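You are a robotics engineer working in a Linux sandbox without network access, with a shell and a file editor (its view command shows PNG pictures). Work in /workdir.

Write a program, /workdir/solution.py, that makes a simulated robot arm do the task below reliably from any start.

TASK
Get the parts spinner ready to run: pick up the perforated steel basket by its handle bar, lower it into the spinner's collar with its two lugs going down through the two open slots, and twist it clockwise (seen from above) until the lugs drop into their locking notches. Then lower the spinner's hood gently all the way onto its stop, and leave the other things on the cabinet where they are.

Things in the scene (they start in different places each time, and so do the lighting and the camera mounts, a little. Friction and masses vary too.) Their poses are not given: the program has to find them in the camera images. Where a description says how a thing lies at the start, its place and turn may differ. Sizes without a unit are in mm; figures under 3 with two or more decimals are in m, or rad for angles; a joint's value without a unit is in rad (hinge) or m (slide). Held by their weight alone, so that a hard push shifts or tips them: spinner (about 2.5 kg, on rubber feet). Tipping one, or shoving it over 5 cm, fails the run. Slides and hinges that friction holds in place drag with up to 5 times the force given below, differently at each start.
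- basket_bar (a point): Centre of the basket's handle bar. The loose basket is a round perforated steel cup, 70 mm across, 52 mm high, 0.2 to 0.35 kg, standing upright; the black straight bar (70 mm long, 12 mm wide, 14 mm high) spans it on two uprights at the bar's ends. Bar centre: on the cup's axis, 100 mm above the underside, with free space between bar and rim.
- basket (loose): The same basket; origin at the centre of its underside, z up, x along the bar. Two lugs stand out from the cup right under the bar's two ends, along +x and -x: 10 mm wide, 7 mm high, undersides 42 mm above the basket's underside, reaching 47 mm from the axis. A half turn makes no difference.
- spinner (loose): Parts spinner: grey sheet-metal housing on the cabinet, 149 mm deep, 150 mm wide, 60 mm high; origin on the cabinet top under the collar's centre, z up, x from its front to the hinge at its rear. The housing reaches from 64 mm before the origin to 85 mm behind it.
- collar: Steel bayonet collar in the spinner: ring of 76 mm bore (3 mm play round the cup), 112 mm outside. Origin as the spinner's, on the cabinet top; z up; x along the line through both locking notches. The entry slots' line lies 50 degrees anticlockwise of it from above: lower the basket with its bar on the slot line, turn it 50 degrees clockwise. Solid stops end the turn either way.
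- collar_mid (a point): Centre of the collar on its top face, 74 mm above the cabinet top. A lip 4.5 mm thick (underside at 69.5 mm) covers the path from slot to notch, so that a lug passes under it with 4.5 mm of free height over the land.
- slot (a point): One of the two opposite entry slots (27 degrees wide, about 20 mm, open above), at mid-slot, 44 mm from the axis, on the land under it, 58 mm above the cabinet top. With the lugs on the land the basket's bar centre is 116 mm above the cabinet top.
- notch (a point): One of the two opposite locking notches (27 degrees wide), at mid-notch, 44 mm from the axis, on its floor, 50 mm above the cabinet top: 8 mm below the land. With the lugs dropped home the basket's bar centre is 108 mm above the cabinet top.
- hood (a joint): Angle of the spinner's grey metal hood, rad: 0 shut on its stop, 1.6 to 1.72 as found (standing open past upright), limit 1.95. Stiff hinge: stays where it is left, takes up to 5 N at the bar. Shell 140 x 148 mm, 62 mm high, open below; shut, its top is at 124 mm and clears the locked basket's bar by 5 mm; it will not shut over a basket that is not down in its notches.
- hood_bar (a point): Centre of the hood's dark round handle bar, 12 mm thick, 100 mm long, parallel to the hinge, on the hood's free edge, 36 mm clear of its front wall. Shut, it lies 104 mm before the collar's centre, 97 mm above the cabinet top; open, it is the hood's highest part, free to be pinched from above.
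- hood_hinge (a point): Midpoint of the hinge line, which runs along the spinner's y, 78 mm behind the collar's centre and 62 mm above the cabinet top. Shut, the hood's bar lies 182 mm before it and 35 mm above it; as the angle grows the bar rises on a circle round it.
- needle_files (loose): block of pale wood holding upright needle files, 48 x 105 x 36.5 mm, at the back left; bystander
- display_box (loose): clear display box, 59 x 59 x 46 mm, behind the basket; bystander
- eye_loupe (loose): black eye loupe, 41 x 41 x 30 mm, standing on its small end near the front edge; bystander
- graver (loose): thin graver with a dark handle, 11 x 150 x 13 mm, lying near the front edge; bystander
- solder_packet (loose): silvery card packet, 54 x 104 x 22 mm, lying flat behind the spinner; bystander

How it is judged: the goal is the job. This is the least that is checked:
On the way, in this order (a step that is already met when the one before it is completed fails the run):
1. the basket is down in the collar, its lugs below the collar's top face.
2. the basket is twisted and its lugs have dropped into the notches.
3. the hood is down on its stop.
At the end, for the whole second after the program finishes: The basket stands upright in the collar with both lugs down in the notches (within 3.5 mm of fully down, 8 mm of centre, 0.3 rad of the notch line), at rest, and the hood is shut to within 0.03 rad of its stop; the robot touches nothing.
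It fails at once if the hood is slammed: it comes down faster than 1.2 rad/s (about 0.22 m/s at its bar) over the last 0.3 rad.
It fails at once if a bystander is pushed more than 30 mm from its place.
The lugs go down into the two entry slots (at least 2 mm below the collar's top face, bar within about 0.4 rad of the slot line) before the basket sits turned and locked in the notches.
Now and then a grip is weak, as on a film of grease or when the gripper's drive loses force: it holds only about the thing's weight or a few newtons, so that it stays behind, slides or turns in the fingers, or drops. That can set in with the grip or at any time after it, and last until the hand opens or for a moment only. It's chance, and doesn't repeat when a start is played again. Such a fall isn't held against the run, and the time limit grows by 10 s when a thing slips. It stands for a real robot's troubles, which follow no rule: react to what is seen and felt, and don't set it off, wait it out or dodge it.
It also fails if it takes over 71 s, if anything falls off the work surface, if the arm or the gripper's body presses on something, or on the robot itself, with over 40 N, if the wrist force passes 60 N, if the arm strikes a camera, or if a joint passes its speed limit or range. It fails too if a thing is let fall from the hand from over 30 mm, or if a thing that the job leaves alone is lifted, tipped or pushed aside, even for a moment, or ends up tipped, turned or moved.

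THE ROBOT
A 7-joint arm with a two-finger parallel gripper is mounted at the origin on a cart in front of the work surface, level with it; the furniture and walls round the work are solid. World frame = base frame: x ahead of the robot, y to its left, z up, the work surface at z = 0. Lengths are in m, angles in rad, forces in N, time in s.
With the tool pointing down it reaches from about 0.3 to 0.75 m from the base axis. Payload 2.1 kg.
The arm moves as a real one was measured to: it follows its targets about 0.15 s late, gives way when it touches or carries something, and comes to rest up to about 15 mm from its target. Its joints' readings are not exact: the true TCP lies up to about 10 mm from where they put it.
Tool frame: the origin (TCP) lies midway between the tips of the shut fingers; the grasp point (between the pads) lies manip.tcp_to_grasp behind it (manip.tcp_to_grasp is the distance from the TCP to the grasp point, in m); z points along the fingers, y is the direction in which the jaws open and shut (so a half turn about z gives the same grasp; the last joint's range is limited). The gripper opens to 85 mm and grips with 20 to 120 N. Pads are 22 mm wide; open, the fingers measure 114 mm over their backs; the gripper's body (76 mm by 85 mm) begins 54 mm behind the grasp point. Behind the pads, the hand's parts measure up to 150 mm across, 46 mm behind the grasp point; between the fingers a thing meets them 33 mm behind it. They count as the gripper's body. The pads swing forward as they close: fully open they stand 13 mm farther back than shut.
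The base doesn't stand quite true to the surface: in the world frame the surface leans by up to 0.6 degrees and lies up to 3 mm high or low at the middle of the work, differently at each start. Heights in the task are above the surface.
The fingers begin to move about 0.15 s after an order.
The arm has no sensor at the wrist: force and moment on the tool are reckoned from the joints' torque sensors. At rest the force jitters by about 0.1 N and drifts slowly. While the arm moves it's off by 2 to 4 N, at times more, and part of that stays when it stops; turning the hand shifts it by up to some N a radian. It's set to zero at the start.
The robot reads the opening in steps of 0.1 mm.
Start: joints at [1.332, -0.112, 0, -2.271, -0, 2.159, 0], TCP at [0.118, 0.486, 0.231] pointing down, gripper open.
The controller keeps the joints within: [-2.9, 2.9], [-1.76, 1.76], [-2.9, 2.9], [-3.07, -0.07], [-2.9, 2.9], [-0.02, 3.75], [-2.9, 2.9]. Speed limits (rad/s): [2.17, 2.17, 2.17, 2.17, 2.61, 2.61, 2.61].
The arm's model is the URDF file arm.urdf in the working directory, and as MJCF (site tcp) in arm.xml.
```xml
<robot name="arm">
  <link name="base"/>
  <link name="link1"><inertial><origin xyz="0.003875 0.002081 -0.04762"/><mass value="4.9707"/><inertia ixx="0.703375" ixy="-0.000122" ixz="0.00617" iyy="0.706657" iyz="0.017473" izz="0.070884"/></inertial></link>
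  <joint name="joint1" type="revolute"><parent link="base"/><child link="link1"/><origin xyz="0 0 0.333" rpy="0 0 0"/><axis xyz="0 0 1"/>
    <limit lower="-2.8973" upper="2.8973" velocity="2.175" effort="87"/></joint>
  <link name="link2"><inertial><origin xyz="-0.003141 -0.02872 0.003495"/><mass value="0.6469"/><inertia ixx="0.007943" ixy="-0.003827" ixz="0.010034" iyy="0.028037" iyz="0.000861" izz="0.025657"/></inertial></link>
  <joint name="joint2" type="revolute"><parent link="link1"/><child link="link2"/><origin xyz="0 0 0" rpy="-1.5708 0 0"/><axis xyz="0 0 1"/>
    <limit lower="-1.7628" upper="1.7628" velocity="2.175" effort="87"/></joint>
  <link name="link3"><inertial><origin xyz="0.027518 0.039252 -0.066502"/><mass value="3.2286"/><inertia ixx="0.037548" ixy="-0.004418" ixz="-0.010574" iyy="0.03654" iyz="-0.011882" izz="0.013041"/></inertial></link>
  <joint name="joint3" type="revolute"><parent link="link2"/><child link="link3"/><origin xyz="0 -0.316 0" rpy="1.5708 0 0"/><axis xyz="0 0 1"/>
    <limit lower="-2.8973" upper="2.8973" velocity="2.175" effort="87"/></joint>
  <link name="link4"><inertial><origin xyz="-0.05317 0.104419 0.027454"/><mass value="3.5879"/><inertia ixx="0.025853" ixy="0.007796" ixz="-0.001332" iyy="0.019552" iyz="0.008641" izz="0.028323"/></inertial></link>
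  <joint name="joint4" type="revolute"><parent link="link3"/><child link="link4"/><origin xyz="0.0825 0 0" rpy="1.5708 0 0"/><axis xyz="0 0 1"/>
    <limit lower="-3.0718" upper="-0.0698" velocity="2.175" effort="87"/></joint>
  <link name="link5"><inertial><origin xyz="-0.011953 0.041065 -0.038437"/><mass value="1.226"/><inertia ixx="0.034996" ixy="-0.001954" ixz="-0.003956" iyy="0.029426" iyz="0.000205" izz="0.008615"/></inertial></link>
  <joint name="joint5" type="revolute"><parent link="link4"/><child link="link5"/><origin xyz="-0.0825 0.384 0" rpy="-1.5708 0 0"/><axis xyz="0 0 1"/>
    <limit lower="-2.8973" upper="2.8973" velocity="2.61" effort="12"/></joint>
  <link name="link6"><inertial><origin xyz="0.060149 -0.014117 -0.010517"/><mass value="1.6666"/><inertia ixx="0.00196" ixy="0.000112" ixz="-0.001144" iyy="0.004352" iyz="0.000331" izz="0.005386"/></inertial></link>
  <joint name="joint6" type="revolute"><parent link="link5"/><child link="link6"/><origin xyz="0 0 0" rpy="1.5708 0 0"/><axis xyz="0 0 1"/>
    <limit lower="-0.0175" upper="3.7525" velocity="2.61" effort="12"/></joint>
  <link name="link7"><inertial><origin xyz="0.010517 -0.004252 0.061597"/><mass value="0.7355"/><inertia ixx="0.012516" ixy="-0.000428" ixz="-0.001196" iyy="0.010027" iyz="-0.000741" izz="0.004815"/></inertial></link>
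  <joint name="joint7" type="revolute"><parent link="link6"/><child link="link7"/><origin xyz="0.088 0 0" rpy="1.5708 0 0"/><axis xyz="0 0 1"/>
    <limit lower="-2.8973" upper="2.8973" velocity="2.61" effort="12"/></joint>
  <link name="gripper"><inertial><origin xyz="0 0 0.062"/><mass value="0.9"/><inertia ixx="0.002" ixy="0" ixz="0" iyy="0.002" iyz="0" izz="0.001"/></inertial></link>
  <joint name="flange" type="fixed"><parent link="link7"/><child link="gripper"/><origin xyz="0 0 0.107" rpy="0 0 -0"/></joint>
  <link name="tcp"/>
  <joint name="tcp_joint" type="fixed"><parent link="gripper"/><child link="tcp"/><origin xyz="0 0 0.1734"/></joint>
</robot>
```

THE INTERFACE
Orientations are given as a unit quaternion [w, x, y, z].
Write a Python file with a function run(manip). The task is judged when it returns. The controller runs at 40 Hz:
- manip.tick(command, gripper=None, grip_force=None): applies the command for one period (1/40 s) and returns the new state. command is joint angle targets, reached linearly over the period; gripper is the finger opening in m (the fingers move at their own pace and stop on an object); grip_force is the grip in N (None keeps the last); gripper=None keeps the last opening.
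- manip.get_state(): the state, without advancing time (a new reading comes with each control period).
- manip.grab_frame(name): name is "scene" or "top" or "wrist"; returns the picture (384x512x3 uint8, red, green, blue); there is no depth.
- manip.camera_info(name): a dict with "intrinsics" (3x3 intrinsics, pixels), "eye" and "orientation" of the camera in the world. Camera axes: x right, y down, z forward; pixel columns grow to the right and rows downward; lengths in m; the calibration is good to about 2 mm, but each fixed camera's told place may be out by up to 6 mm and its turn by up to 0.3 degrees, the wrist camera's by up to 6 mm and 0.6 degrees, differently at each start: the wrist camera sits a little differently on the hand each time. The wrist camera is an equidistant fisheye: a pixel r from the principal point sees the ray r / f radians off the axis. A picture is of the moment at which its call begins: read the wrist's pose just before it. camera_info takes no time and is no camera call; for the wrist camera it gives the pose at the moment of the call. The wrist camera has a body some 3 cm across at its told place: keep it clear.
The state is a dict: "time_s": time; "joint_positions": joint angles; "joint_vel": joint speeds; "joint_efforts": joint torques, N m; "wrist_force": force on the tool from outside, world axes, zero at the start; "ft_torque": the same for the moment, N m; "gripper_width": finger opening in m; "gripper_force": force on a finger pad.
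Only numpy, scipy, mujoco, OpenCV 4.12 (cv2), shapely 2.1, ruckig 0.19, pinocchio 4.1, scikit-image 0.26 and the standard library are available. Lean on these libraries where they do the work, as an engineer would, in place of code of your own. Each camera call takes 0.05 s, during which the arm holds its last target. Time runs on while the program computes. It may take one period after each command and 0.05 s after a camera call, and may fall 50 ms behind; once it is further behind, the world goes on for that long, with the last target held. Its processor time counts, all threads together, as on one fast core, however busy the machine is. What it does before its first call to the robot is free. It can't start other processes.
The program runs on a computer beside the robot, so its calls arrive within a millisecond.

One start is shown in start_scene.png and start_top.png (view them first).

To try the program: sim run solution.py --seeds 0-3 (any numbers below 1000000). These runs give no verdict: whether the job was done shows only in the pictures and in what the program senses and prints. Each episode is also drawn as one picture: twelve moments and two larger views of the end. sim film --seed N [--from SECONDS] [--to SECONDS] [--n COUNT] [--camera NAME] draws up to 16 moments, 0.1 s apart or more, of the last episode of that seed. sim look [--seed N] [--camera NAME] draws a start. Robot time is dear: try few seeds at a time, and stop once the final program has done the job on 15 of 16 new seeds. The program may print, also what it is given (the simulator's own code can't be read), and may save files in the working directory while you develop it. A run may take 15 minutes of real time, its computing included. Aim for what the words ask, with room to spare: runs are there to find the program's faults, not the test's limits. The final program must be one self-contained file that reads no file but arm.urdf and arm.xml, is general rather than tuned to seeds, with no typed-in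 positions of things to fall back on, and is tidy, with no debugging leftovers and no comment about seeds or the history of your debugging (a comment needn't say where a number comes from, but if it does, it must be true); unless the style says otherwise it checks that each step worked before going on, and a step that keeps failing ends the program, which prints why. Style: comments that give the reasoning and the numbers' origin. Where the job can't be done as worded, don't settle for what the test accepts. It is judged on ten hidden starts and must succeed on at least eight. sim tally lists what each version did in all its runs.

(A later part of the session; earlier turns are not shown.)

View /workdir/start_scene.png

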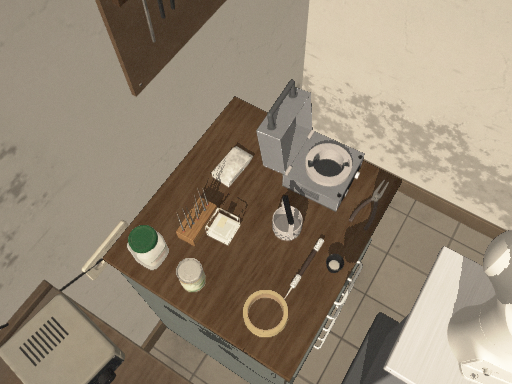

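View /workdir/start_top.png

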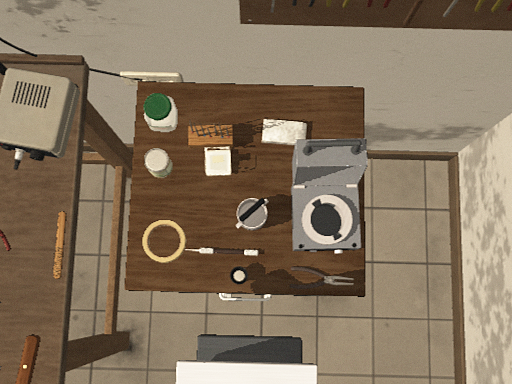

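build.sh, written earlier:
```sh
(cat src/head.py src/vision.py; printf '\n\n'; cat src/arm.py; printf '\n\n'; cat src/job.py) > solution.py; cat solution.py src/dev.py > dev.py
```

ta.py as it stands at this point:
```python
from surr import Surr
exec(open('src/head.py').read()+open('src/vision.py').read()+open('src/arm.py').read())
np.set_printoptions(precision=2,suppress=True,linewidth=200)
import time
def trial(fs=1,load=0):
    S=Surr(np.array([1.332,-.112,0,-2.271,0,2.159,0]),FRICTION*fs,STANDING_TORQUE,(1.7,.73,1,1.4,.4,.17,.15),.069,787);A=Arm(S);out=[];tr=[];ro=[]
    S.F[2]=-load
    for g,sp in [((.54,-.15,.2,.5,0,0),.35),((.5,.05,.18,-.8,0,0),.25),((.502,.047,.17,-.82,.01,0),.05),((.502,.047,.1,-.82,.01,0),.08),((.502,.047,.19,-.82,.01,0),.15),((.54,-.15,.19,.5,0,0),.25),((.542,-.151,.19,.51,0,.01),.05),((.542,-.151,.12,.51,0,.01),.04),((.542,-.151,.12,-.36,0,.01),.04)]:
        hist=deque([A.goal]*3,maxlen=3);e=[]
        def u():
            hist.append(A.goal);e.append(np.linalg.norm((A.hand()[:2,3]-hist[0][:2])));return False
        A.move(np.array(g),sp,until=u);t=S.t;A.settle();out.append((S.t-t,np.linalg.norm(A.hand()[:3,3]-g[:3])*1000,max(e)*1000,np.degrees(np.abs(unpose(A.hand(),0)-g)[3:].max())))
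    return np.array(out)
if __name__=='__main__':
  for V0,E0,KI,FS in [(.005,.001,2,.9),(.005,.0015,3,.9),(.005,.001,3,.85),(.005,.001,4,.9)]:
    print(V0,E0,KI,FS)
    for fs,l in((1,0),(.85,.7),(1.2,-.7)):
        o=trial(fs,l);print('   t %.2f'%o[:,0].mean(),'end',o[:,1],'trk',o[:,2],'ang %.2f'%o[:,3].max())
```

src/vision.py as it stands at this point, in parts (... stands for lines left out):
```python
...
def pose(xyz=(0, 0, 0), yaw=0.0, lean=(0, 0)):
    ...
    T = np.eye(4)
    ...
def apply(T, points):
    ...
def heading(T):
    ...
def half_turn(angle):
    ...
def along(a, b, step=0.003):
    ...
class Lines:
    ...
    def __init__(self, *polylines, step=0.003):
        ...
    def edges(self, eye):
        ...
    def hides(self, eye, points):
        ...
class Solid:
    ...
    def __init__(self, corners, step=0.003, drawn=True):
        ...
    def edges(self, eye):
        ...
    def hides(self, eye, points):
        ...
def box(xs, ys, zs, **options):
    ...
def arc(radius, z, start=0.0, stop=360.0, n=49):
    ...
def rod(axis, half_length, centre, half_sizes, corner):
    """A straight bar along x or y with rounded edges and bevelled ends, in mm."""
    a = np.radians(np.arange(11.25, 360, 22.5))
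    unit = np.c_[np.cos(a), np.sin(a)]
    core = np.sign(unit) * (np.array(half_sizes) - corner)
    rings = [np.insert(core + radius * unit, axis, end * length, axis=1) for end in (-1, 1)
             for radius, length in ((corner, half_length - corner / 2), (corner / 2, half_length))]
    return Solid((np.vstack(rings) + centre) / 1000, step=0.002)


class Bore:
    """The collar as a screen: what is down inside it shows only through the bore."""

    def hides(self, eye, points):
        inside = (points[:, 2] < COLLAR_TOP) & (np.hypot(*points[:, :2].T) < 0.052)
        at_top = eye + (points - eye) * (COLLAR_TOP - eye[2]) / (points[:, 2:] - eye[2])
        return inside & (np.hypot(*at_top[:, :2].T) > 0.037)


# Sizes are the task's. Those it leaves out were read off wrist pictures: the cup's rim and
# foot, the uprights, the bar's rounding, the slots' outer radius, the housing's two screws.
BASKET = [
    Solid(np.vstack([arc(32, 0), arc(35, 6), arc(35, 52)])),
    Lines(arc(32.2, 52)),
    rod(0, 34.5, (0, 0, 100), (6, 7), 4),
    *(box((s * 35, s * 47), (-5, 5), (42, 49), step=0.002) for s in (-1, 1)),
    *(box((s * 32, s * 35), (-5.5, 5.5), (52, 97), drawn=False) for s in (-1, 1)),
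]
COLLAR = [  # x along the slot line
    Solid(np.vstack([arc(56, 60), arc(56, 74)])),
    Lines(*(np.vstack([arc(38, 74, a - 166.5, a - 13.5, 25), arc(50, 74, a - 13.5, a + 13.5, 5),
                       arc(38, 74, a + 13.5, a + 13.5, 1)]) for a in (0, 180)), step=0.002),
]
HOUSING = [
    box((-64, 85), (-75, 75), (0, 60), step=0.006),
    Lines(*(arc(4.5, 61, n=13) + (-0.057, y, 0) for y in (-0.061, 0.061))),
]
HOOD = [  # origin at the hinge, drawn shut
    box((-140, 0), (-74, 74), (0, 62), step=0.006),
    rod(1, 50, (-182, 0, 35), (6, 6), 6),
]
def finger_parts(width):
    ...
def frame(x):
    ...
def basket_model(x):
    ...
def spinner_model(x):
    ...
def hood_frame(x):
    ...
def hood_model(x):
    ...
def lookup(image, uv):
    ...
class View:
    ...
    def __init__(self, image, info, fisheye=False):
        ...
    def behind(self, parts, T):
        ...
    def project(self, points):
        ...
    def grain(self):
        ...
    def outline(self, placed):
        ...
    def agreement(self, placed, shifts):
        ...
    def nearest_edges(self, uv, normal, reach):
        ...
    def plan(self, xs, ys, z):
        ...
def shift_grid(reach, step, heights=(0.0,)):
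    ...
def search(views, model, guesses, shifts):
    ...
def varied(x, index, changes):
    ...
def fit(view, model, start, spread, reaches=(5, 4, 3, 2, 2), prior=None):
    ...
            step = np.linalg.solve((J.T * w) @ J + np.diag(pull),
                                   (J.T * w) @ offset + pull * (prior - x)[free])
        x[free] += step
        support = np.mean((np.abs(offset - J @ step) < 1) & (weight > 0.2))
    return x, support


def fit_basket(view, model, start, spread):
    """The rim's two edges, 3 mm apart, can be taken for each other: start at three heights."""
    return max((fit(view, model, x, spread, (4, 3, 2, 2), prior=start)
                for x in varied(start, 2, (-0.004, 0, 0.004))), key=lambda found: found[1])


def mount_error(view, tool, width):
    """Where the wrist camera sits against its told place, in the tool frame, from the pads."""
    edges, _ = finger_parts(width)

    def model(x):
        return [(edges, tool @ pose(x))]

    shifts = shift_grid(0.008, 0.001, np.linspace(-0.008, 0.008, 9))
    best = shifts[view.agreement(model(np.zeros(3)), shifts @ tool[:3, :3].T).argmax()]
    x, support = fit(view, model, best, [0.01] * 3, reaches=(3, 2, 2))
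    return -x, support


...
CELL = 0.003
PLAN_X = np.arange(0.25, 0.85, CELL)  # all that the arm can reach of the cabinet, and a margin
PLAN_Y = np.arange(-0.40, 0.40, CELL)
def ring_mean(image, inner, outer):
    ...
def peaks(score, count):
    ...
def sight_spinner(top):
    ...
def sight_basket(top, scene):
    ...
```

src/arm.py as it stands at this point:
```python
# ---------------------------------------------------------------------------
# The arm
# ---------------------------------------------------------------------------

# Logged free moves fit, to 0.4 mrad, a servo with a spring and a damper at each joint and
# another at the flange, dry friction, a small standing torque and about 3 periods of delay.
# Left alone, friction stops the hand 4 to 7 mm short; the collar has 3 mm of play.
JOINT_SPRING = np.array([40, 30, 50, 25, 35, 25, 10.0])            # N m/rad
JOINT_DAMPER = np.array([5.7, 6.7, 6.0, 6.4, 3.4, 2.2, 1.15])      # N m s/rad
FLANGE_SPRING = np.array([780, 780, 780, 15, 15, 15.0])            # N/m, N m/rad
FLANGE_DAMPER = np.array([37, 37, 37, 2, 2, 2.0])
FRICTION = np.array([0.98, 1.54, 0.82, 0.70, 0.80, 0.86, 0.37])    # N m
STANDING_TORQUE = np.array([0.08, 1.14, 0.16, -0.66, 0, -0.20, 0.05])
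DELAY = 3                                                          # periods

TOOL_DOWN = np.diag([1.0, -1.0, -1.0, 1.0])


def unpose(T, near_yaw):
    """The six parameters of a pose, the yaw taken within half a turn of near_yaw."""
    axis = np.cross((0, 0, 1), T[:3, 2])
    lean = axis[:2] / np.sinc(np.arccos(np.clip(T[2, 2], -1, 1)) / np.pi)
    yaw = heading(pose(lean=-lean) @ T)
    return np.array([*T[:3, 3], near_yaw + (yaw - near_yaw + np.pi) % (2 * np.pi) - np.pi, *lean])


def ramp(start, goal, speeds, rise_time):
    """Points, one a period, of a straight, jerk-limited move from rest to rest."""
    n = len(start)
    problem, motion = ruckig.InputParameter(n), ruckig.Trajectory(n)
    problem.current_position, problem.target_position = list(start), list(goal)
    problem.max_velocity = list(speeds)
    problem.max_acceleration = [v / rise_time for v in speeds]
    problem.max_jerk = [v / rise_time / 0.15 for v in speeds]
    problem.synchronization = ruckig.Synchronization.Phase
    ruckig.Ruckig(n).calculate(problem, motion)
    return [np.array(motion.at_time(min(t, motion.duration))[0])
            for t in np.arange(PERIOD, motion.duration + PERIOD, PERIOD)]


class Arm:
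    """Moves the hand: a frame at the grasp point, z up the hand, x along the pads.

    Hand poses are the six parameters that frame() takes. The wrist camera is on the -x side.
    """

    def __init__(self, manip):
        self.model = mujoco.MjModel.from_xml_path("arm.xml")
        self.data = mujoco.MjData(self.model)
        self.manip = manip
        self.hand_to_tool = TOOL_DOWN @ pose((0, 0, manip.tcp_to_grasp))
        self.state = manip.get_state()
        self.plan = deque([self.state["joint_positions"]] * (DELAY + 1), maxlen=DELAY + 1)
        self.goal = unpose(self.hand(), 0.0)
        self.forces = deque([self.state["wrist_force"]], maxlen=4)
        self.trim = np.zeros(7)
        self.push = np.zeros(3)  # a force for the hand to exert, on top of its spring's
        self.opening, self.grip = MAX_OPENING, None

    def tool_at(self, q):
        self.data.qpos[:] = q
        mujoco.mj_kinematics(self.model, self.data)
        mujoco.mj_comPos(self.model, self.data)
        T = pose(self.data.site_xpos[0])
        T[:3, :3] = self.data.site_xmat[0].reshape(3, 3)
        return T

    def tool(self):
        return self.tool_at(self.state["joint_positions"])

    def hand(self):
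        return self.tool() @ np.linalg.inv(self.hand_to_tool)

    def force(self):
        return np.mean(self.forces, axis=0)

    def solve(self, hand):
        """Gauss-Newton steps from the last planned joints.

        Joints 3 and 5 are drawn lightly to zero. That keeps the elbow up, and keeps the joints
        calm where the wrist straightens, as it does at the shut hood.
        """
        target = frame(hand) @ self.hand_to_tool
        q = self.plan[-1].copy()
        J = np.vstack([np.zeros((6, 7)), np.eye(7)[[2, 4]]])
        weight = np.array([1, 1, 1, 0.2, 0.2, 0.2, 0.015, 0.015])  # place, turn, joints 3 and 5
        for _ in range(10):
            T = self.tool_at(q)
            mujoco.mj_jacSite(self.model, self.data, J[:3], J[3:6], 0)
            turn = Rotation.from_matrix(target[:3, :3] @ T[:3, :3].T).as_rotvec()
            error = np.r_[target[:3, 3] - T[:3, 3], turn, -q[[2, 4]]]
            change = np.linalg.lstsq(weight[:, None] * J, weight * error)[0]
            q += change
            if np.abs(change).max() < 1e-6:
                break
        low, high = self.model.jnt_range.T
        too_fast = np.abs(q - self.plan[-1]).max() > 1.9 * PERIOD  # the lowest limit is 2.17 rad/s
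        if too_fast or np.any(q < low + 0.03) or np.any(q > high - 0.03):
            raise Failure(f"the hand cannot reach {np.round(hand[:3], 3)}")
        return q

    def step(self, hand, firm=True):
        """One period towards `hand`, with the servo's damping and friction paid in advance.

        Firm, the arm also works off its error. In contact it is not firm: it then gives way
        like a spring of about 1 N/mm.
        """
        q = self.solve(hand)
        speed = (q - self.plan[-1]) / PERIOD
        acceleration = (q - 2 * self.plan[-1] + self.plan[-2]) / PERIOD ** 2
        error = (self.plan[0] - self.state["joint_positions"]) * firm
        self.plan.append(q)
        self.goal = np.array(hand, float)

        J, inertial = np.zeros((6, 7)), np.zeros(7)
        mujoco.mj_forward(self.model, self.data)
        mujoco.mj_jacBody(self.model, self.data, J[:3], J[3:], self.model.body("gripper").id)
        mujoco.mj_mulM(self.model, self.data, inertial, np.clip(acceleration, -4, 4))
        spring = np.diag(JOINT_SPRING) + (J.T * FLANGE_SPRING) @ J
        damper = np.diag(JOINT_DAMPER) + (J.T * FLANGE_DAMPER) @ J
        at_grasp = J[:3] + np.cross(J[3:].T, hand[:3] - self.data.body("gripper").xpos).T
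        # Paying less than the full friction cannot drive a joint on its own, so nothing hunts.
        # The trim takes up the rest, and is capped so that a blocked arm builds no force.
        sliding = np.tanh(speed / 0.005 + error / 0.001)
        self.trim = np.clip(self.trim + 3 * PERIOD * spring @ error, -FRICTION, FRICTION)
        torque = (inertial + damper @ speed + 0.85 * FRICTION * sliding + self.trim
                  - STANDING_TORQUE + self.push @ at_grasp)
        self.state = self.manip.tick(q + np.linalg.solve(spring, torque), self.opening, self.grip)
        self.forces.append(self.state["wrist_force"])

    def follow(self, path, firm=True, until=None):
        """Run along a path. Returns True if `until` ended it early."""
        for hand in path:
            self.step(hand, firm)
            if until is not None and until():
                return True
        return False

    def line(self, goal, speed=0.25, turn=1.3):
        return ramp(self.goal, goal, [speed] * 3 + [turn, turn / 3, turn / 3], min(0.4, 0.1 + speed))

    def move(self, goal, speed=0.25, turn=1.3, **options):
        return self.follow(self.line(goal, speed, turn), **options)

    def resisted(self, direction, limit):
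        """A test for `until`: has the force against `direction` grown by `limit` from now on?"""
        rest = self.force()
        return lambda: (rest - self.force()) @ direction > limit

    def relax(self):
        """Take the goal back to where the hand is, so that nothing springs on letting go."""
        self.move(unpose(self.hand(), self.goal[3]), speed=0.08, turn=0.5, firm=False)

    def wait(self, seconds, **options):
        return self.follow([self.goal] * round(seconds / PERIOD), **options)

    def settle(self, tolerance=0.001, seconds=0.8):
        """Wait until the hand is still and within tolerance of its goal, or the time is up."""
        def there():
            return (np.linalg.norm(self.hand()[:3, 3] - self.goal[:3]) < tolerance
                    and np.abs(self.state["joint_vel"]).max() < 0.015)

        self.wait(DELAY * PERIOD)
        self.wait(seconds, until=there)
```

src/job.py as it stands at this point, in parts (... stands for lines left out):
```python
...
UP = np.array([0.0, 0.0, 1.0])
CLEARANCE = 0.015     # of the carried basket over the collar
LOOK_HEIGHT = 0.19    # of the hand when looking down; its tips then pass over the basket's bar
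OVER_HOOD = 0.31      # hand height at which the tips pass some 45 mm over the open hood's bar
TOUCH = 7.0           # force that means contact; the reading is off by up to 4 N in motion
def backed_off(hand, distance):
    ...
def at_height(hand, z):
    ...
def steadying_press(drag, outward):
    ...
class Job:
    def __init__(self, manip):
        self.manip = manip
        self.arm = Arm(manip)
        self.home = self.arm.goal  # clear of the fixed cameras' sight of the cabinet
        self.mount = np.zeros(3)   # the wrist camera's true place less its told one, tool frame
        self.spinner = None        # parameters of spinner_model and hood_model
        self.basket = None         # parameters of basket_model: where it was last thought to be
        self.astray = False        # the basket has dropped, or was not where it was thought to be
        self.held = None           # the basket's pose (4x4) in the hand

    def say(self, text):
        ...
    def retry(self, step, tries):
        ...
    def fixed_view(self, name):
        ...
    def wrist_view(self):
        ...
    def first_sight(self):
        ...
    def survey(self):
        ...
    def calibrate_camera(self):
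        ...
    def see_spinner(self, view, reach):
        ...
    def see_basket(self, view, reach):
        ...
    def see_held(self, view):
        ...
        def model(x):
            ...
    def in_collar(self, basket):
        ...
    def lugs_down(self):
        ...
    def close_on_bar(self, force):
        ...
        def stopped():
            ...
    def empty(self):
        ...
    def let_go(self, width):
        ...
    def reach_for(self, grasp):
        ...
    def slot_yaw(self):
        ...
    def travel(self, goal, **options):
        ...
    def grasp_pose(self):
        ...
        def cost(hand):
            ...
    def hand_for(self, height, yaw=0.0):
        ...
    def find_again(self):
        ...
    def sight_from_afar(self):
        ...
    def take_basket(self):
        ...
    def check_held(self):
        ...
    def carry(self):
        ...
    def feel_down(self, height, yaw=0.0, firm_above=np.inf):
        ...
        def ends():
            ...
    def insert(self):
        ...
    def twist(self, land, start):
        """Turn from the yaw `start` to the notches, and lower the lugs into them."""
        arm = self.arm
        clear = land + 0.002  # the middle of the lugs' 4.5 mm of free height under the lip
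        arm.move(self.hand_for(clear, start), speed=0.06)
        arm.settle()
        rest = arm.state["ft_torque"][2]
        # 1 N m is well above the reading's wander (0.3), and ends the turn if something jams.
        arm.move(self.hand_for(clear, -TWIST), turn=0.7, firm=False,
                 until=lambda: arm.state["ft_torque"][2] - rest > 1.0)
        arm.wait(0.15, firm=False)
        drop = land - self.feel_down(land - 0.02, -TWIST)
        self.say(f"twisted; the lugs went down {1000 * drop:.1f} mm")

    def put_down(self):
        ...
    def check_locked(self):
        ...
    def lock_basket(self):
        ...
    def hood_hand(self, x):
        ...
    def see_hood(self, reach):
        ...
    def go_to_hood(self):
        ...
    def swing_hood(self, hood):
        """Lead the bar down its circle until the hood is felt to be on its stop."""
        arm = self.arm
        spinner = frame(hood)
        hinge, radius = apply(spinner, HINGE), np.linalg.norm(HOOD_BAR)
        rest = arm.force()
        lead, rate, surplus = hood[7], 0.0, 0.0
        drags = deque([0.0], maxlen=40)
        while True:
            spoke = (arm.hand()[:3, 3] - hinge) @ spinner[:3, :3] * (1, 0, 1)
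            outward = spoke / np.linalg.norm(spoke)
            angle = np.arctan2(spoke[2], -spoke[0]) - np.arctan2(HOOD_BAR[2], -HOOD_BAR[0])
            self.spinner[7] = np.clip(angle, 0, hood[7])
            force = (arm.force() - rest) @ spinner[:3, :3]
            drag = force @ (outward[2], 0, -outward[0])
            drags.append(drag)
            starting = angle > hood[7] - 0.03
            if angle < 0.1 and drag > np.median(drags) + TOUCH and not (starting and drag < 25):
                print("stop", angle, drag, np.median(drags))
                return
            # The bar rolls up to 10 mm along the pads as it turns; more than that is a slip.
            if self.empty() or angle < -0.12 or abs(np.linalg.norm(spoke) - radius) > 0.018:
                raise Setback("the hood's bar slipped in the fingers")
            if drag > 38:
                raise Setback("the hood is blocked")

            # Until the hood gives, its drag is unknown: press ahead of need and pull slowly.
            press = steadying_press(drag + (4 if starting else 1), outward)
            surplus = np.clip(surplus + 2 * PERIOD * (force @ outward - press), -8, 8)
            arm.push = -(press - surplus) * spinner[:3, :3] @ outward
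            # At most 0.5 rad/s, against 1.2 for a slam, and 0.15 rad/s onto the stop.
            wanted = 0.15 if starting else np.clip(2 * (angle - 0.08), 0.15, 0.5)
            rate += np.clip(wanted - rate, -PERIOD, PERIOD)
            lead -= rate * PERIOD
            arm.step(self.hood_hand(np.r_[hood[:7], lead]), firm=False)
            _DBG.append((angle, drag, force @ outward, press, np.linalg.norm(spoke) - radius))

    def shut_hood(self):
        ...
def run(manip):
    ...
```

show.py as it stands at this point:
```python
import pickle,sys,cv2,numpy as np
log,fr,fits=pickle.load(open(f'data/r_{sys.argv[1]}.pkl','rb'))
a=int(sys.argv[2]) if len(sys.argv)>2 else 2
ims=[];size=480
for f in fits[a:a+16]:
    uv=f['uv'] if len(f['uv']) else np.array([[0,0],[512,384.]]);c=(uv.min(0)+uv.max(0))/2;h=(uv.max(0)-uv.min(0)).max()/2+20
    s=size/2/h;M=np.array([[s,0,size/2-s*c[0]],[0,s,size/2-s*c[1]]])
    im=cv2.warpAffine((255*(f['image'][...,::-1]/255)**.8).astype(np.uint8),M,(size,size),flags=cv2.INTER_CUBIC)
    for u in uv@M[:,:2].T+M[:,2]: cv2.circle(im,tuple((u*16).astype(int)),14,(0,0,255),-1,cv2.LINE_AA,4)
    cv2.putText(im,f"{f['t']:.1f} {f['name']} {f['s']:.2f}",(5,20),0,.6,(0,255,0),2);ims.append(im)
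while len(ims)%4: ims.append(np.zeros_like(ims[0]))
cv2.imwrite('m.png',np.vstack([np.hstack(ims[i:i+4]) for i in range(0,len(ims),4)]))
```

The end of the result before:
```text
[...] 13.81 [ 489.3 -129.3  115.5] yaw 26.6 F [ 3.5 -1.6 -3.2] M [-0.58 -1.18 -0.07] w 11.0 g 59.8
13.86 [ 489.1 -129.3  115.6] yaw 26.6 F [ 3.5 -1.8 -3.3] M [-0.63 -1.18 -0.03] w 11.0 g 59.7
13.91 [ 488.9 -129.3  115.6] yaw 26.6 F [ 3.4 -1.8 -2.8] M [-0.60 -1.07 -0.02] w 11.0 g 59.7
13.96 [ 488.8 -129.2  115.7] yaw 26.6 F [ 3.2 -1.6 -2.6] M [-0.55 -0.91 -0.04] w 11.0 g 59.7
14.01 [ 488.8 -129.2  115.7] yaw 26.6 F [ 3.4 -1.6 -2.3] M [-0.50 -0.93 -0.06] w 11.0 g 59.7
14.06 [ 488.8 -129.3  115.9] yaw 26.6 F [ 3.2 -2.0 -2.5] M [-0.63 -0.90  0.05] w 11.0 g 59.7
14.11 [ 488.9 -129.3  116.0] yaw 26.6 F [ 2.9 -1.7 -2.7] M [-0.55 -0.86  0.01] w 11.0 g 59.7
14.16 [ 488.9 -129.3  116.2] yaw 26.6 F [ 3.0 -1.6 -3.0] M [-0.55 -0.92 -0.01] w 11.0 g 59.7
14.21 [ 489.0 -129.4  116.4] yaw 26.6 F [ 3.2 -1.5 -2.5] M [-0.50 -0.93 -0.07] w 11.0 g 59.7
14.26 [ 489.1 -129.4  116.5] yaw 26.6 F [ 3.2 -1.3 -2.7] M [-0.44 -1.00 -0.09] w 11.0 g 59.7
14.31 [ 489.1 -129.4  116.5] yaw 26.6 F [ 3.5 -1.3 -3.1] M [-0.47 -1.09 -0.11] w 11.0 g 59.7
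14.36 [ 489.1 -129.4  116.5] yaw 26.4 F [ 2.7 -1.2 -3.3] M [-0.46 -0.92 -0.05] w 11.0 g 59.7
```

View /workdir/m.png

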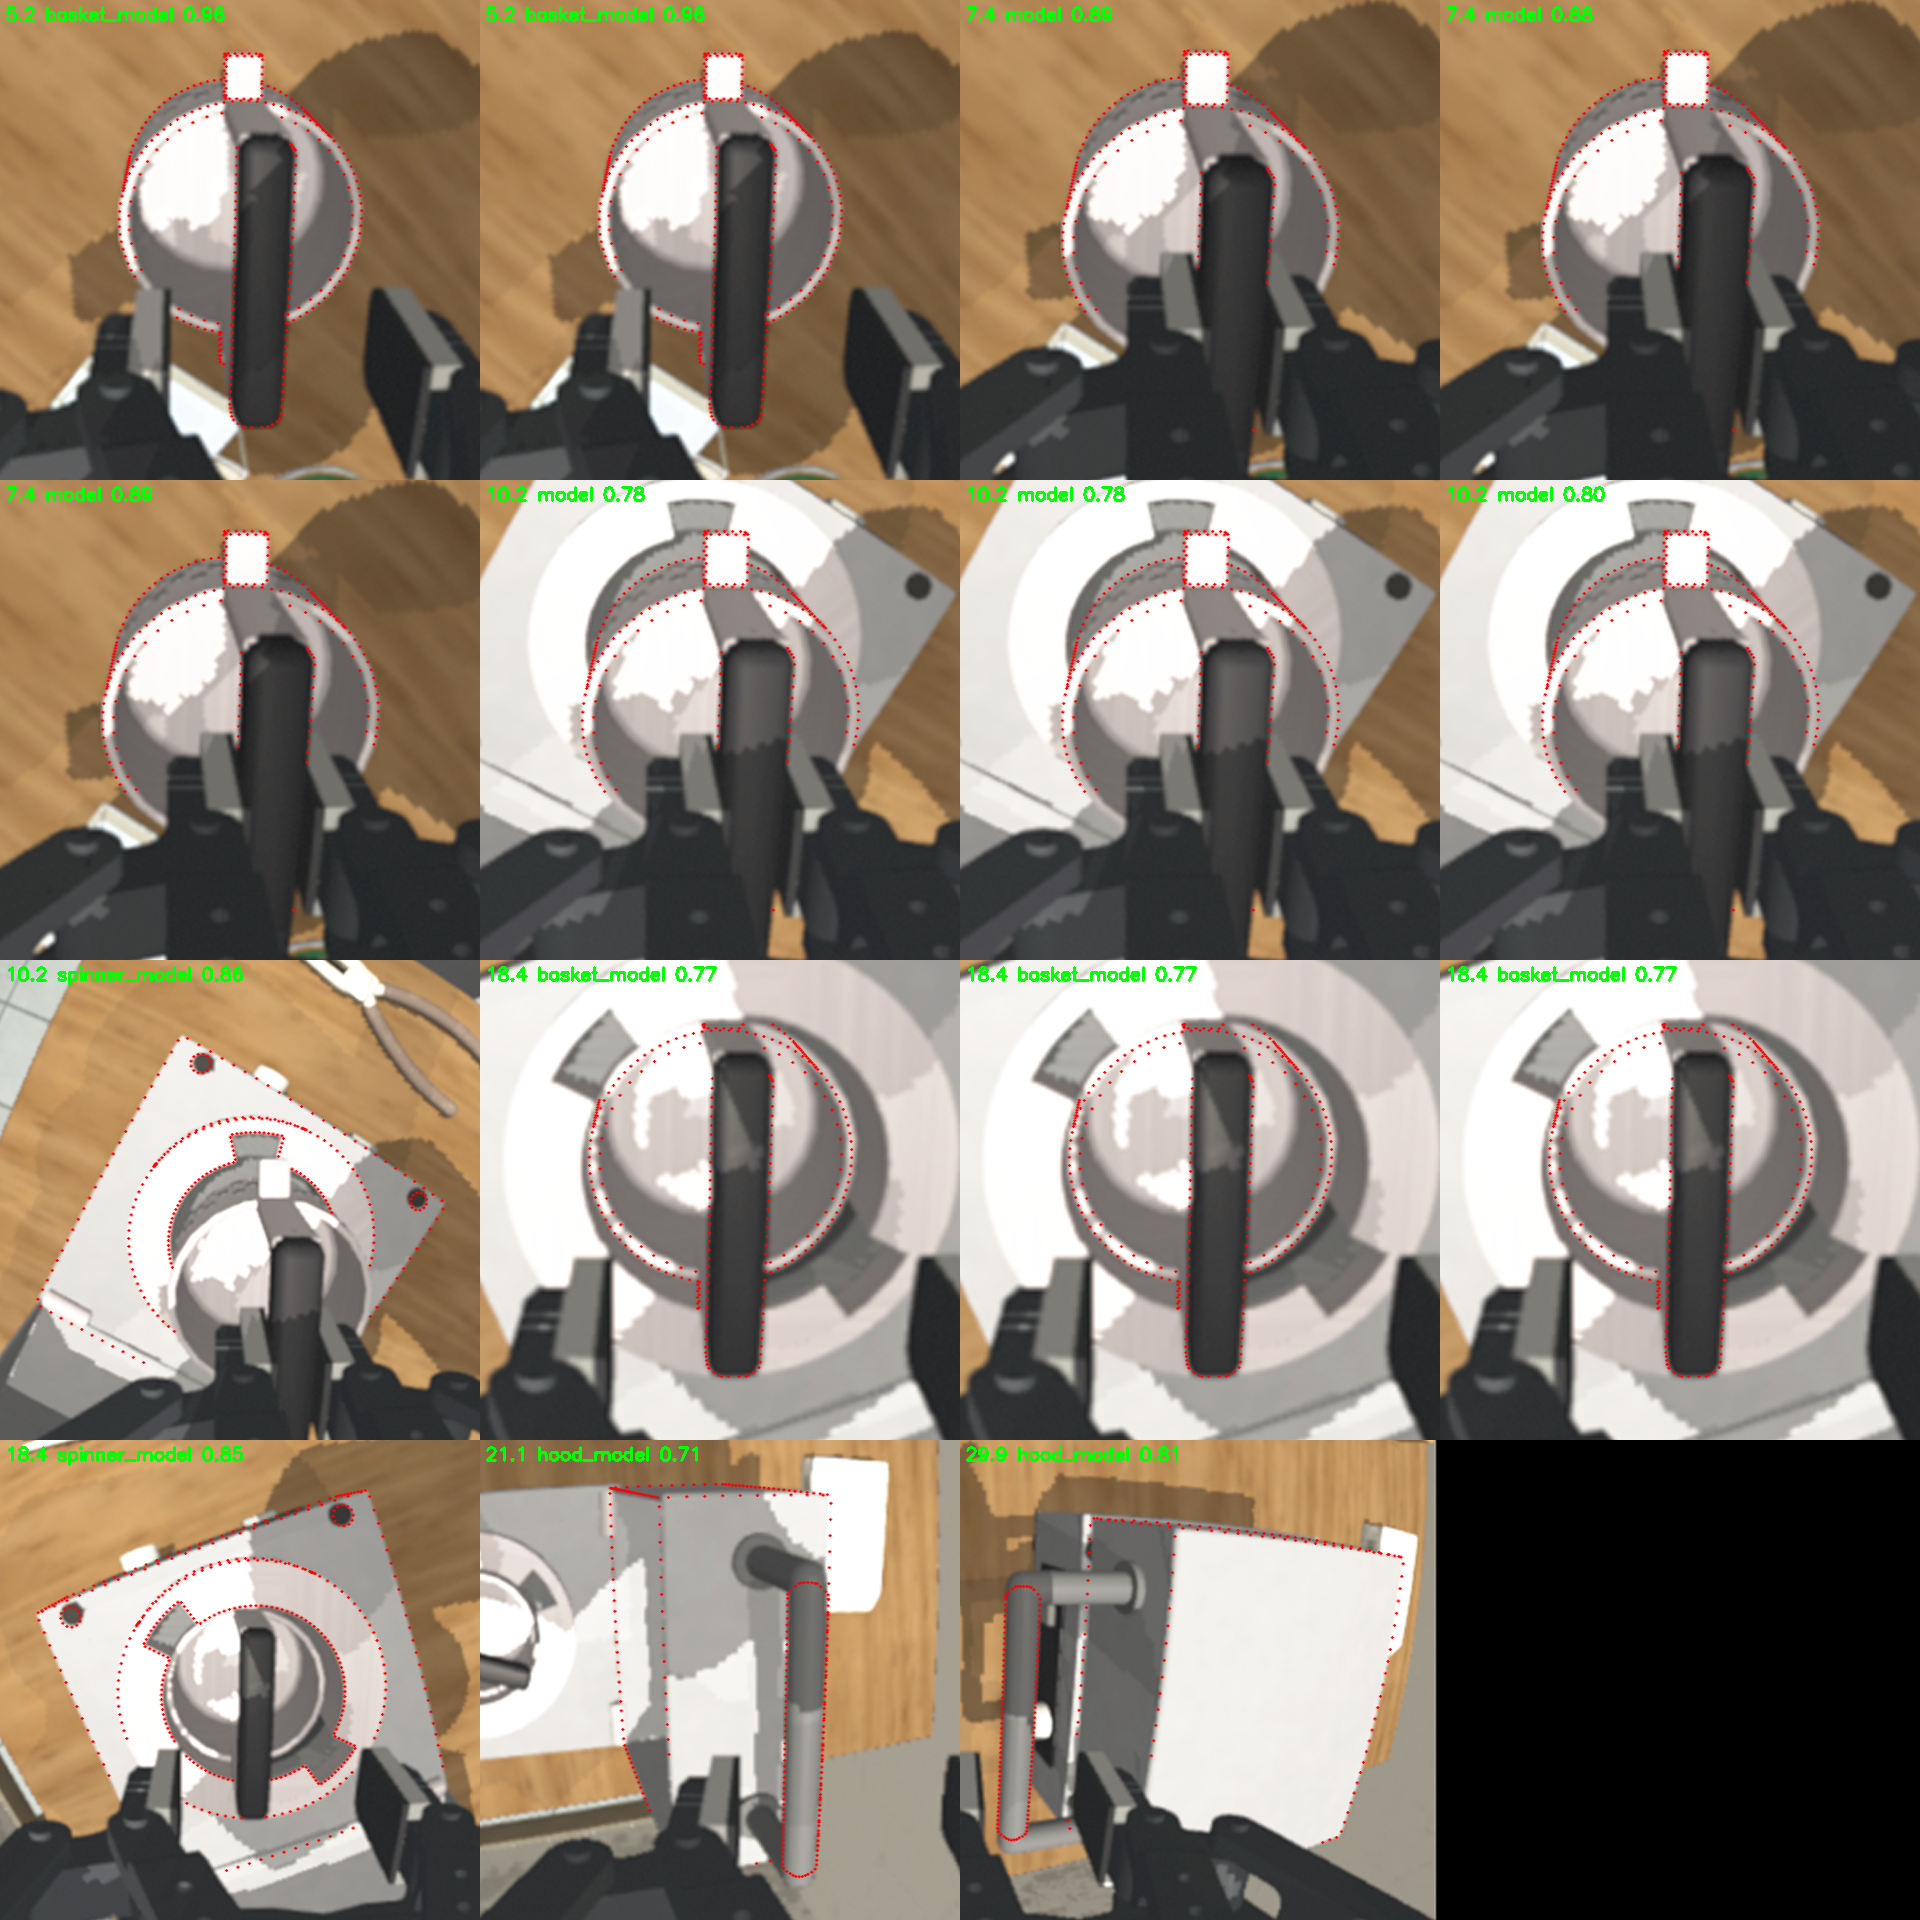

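```bash
cd /workdir; python - <<'E'
def sub(s,a,b):
    assert s.count(a)==1,(s.count(a),a); return s.replace(a,b)
def cut(s,a,b,new):
    i=s.index(a);j=s.index(b,i); return s[:i]+new+s[j:]
s=open('src/vision.py').read()
s=sub(s,"rod(1, 50, (-182, 0, 35), (6, 6), 6),","rod(1, 56, (-182, 0, 35), (6, 6), 6),  # 100 mm between its posts' centres, and round ends")
s=cut(s,"def fit_basket(","def mount_error",'''def fit_basket(view, model, start, spread):
    """The rim's two edges, 3 mm apart, can be taken for each other: start at several depths."""
    ray = (0, 0, CUP_HEIGHT) - apply(np.linalg.inv(model(start)[0][1]), view.eye)
    farther = np.r_[frame(start)[:3, :3] @ ray / np.linalg.norm(ray), 0, 0, 0]
    return max((fit(view, model, start + depth * farther, spread, (4, 3, 2, 2), prior=start)
                for depth in (-0.01, -0.005, 0, 0.005, 0.01)), key=lambda found: found[1])


''')
open('src/vision.py','w').write(s)
s=open('src/arm.py').read()
s=cut(s,"    def resisted(","    def relax",'''    def lag(self):
        """How far the TCP is short of where it should be by now."""
        return self.tool_at(self.plan[0])[:3, 3] - self.tool()[:3, 3]

    def resisted(self, direction, limit):
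        """A test for `until`: is the hand held up in `direction`, by `limit` more than now?

        The force reading alone can jump by some newtons, so the hand must also fall behind.
        """
        rest = self.force()
        return lambda: (rest - self.force()) @ direction > limit and self.lag() @ direction > 0.002

''')
open('src/arm.py','w').write(s)
s=open('src/job.py').read()
s=cut(s,'        rest = arm.state["ft_torque"]',"        arm.wait(0.15",'''        # The last joint's spring is 25 N m/rad, so it lags 0.05 rad at a little over 1 N m.
        if arm.move(self.hand_for(clear, -TWIST), turn=0.7, firm=False,
                    until=lambda: arm.plan[0][6] - arm.state["joint_positions"][6] > 0.05):
            arm.relax()
            raise Setback("the twist jammed")
''')
s=sub(s,"        drags = deque([0.0], maxlen=40)\n","        angles = deque([hood[7]], maxlen=7)\n")
s=cut(s,"            drags.append(drag)","            # The bar rolls",'''            angles.append(angle)
            starting = angle > hood[7] - 0.03
            moving = angles[0] - angle > 0.01  # 0.07 rad/s: half the slowest speed asked for
            if moving and not starting:
                self.drags.append(drag)
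            if angle < 0.1 and not moving and drag > np.median(self.drags) + TOUCH:
                print("stop", angle, drag, np.median(self.drags))
                return
''')
s=sub(s,"        self.held = None           # the basket's pose (4x4) in the hand\n","        self.held = None           # the basket's pose (4x4) in the hand\n        self.drags = deque([10.0], maxlen=40)  # the hood's drag over its last second of motion\n")
open('src/job.py','w').write(s)
E
sed -i "s/' '.join(f\"{f\['name'\]\[:2\]}{f\['s'\]:.2f}\" for f in _FITS)/' '.join(f\"{n[:2]}{max(f['s'] for f in g):.2f}\" for (t,n),g in __import__('itertools').groupby(_FITS,lambda f:(f['t'],f['name'])))/" src/dev.py
sed -i 's/^ims=\[\];size=480/import itertools\nfits=[max(g,key=lambda f:f["s"]) for k,g in itertools.groupby(fits,lambda f:(f["t"],f["name"]))];a-=1\nims=[];size=480/' show.py
sh build.sh
cat > src/inject.py <<'E'
_J=[]; _oi=Job.__init__
def _ni(s,m): _oi(s,m); _J.append(s)
Job.__init__=_ni
_ST=dict(t=None)
def _hook(s,g):
    j=_J[0]; t=j.arm.state['time_s']
    if _ST['t'] is None:
        x=j.in_collar(j.arm.hand()@j.held) if j.held is not None else None
        if eval(_COND): _ST['t']=t; print('INJECT',t,x)
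    if _ST['t'] is not None and t<_ST['t']+_DUR: return _W
    return g
E
mk(){ (cat dev.py src/inject.py; echo "_COND='$2'; _DUR=$3; _W=$4") > inj_$1.py; }
mk a "x is not None and x[2]>.07" .1 .016
mk b "x is not None and np.hypot(*x[:2])<.055" .1 .016
mk c "x is not None and np.hypot(*x[:2])<.01 and x[2]<.083" .1 .016
mk d "x is not None and x[2]<.02 and np.hypot(*x[:2])<.01 and x[3]<-.3" 2 .06
mk e "j.held is None and j.spinner[7]<.7" 1.5 .02
for p in a:11 b:12 c:13 d:14 e:15; do sim run inj_${p%:*}.py --seeds ${p#*:} | grep -v "^ *\[\+ *-\?[01]\.[0-9 ] "; done
```

```text
seed 11: ran (39.18 s, 1.91 s of it while the program computed)
  peaks (forces smoothed over 0.04 s; joint_speed as a share of its limit): {'wrist_N': 21.98, 'joint_speed': 0.6}
  printed:
    first 0.928416485900217 0.5615418718052452
    held [ 0.0005  0.0004 -0.0004  0.0011  0.0014 -0.0011] 0.8693693693693694
    INJECT 7.8333 [ 0.1067  0.1467  0.0741  0.2192 -0.0065  0.0011]
      9.6 s  the basket slipped out of the fingers
    again (array([ 0.5459,  0.0805, -0.0014,  0.616 , -0.0037, -0.0194]), np.float64(0.944954128440367))
    held [ 0.0002  0.0005 -0.0003  0.0007  0.002   0.0019] 0.8513513513513513
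    held [-0.      0.0002 -0.0001 -0.0007  0.0023 -0.0002] 0.7657657657657657
    down True [ 0.0014 -0.0007  0.0144  0.0025 -0.0011 -0.0036]
    down True [ 0.0001  0.0002  0.0067 -0.8781  0.0022 -0.0007]
     24.4 s  twisted; the lugs went down 7.6 mm
    seen [-0.0007 -0.0007  0.0062 -0.8818  0.0038  0.0055]
     26.2 s  the basket is locked
    hood [ 0.0021 -0.0062 -0.002  -0.0001 -0.0009  0.0017  0.     -0.0439] 1.616130073175629 0.6896551724137931
    stop -0.010872032154665867 16.243035350813386 5.6703625748876405
    hood [ 0.0024  0.0059  0.0013  0.0049 -0.0018 -0.0002  0.     -0.0089] -0.00892959020001272 0.8288973384030418
     37.7 s  the hood is shut
    tag ca3a supports sp0.93 mo0.76 sp0.76 ba0.93 ba0.92 mo0.87 ba0.94 ba0.97 ba0.96 mo0.85 mo0.77 sp0.81 ba0.92 sp0.86 ho0.69 ho0.83
seed 11 drawn, picture: /workdir/pics/film_16_11.png
1 run
seed 12: ran (32.27 s, 0.34 s of it while the program computed)
  peaks (forces smoothed over 0.04 s; joint_speed as a share of its limit): {'wrist_N': 23.24, 'joint_speed': 0.67}
  printed:
    first 0.9495967741935484 0.5839108471900045
    held [-0.0009 -0.0001  0.0002 -0.0021 -0.0022 -0.0065] 0.8636363636363636
    INJECT 9.5083 [ 0.0157  0.0496  0.0896 -0.4502 -0.0072 -0.0021]
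    held [-0.0007  0.0006 -0.0267  0.0006  0.0008  0.0048] 0.6491228070175439
    down True [ 0.0008  0.0005  0.0107  0.0007  0.0008 -0.0024]
    down True [-0.0006 -0.0001  0.0025 -0.8773  0.0001  0.0034]
     17.5 s  twisted; the lugs went down 8.2 mm
    seen [-0.0012 -0.002   0.0064 -0.8937  0.0003  0.0041]
     19.3 s  the basket is locked
    hood [-0.0001 -0.0053 -0.0004  0.0046  0.0021  0.0001  0.      0.0096] 1.6696118536953033 0.7713178294573644
    stop -0.008342925447697463 16.719428714207318 7.376987660865572
    hood [ 0.0022  0.0068 -0.0002  0.0057 -0.0024  0.0006  0.     -0.0142] -0.01419803470972572 0.8550185873605948
     30.9 s  the hood is shut
    tag 24ed supports sp0.95 mo0.67 sp0.83 ba0.92 ba0.91 mo0.86 mo0.65 sp0.84 ba0.92 sp0.81 ho0.77 ho0.86
seed 12 drawn, picture: /workdir/pics/film_17_12.png
1 run
seed 13: ran (44.8 s, 2.27 s of it while the program computed)
  peaks (forces smoothed over 0.04 s; joint_speed as a share of its limit): {'wrist_N': 17.7, 'joint_speed': 0.62}
  printed:
    first 0.9193548387096774 0.5954209423402254
    held [-0.0004  0.     -0.      0.0012 -0.001  -0.0036] 0.8127853881278538
    held [ 0.      0.0003 -0.0004  0.0003  0.0008 -0.0016] 0.6788990825688074
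    INJECT 10.4 [-0.0016  0.      0.0829 -0.0016  0.0032  0.0028]
     12.8 s  the basket slipped out of the fingers
    again (array([ 0.5474, -0.1749,  0.0175,  0.4711, -0.0146,  0.0062]), np.float64(0.9409090909090909))
    down False [ 0.0004 -0.0011  0.0001  0.0058 -0.0073  0.0022]
     20.7 s  the basket was not felt to stand; it slides in the fingers
    again (array([ 0.5479, -0.1751,  0.0172,  0.4691, -0.0134,  0.0039]), np.float64(0.926605504587156))
    down True [ 0.0013 -0.0018  0.0148  0.0047 -0.0029  0.0049]
    down True [-0.001   0.0013  0.007  -0.8696  0.0015  0.002 ]
     30.1 s  twisted; the lugs went down 7.7 mm
    seen [-0.0015  0.0002  0.0065 -0.8673  0.0032  0.0014]
     31.9 s  the basket is locked
    hood [ 0.0037 -0.0053 -0.0011 -0.0023 -0.0011  0.0014  0.     -0.0625] 1.5974984912416432 0.6743295019157088
    stop -0.007577664060004763 15.013955279827014 7.201307505374688
    hood [ 0.0027  0.0057  0.0001  0.0037 -0.002   0.0004  0.     -0.0053] -0.00534704506530054 0.8413284132841329
     43.3 s  the hood is shut
    tag 716b supports sp0.92 mo0.66 sp0.85 ba0.89 ba0.86 mo0.81 mo0.68 sp0.84 ba0.94 ba0.95 ba0.91 ba0.93 ba0.95 ba0.89 ba0.97 sp0.84 ho0.67 ho0.84
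seed 13 drawn, picture: /workdir/pics/film_18_13.png
1 run
seed 14: ran (40.68 s, 1.23 s of it while the program computed)
  peaks (forces smoothed over 0.04 s; joint_speed as a share of its limit): {'wrist_N': 18.48, 'joint_speed': 0.68}
  printed:
    first 0.9334677419354839 0.5956326691642733
    held [-0.0001  0.0001 -0.0005 -0.0017 -0.0005 -0.0067] 0.8506787330316742
    held [-0.      0.0003 -0.0002  0.0004  0.0011  0.0005] 0.7844036697247706
    down True [ 0.0011 -0.0007  0.0149  0.0008 -0.0002 -0.0027]
    INJECT 14.55 [ 0.0004 -0.      0.0164 -0.3046 -0.0017 -0.0001]
    down False [-0.001   0.0003 -0.0008 -0.8756 -0.0006  0.0054]
     18.6 s  the basket was not felt to stand; it slides in the fingers
    again (array([ 0.5601, -0.13  ,  0.0103, -0.2451, -0.0287, -0.0051]), np.float64(0.9516908212560387))
    down True [-0.0002 -0.0008  0.0077 -0.8838 -0.011   0.001 ]
    down True [-0.0008  0.0001  0.0079 -0.8719  0.0011  0.0015]
     25.8 s  twisted; the lugs went down -0.2 mm
    seen [-0.0014 -0.0014  0.007  -0.88    0.0008  0.0046]
     27.6 s  the basket is locked
    hood [ 0.0011 -0.0049 -0.0005 -0.0019 -0.0004  0.0003  0.      0.014 ] 1.6739691689118628 0.7586206896551724
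    stop -0.010814042082826048 13.519803089765228 4.29037443700792
    hood [ 0.0015  0.0066 -0.0015 -0.0006 -0.0012  0.001   0.     -0.0101] -0.01005714515135541 0.8308823529411765
     39.2 s  the hood is shut
    tag 9b4d supports sp0.93 mo0.65 sp0.84 ba0.94 ba0.92 mo0.85 mo0.78 sp0.86 ba0.95 ba0.95 ba0.95 ba0.94 sp0.86 ho0.76 ho0.83
seed 14 drawn, picture: /workdir/pics/film_19_14.png
1 run
seed 15: stopped at 27.97 s: the arm or the gripper's body pressed on something with over 40 N (gripper body on hood_c6) (27.97 s, 0.36 s of it while the program computed)
  peaks (forces smoothed over 0.04 s; joint_speed as a share of its limit): {'wrist_N': 28.96, 'joint_speed': 0.64}
  printed:
    first 0.9392624728850325 0.6026944411297492
    held [-0.0011 -0.0002 -0.0004 -0.0009 -0.002  -0.0055] 0.8464912280701754
    held [-0.0005  0.      0.0004 -0.0007 -0.0004  0.0001] 0.7709251101321586
    down True [ 0.0017  0.0009  0.0142  0.0009  0.0015 -0.0041]
    down True [-0.0005 -0.0002  0.0065 -0.8746 -0.0022  0.0054]
     16.9 s  twisted; the lugs went down 7.7 mm
    seen [-0.0015 -0.002   0.0069 -0.8819  0.0043  0.01  ]
     18.7 s  the basket is locked
    hood [-0.0012 -0.0055 -0.0014 -0.0055 -0.0012  0.0007  0.      0.0168] 1.676804142966898 0.8235294117647058
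    INJECT 26.1833 None
seed 15 drawn, picture: /workdir/pics/film_20_15.png
1 run
```

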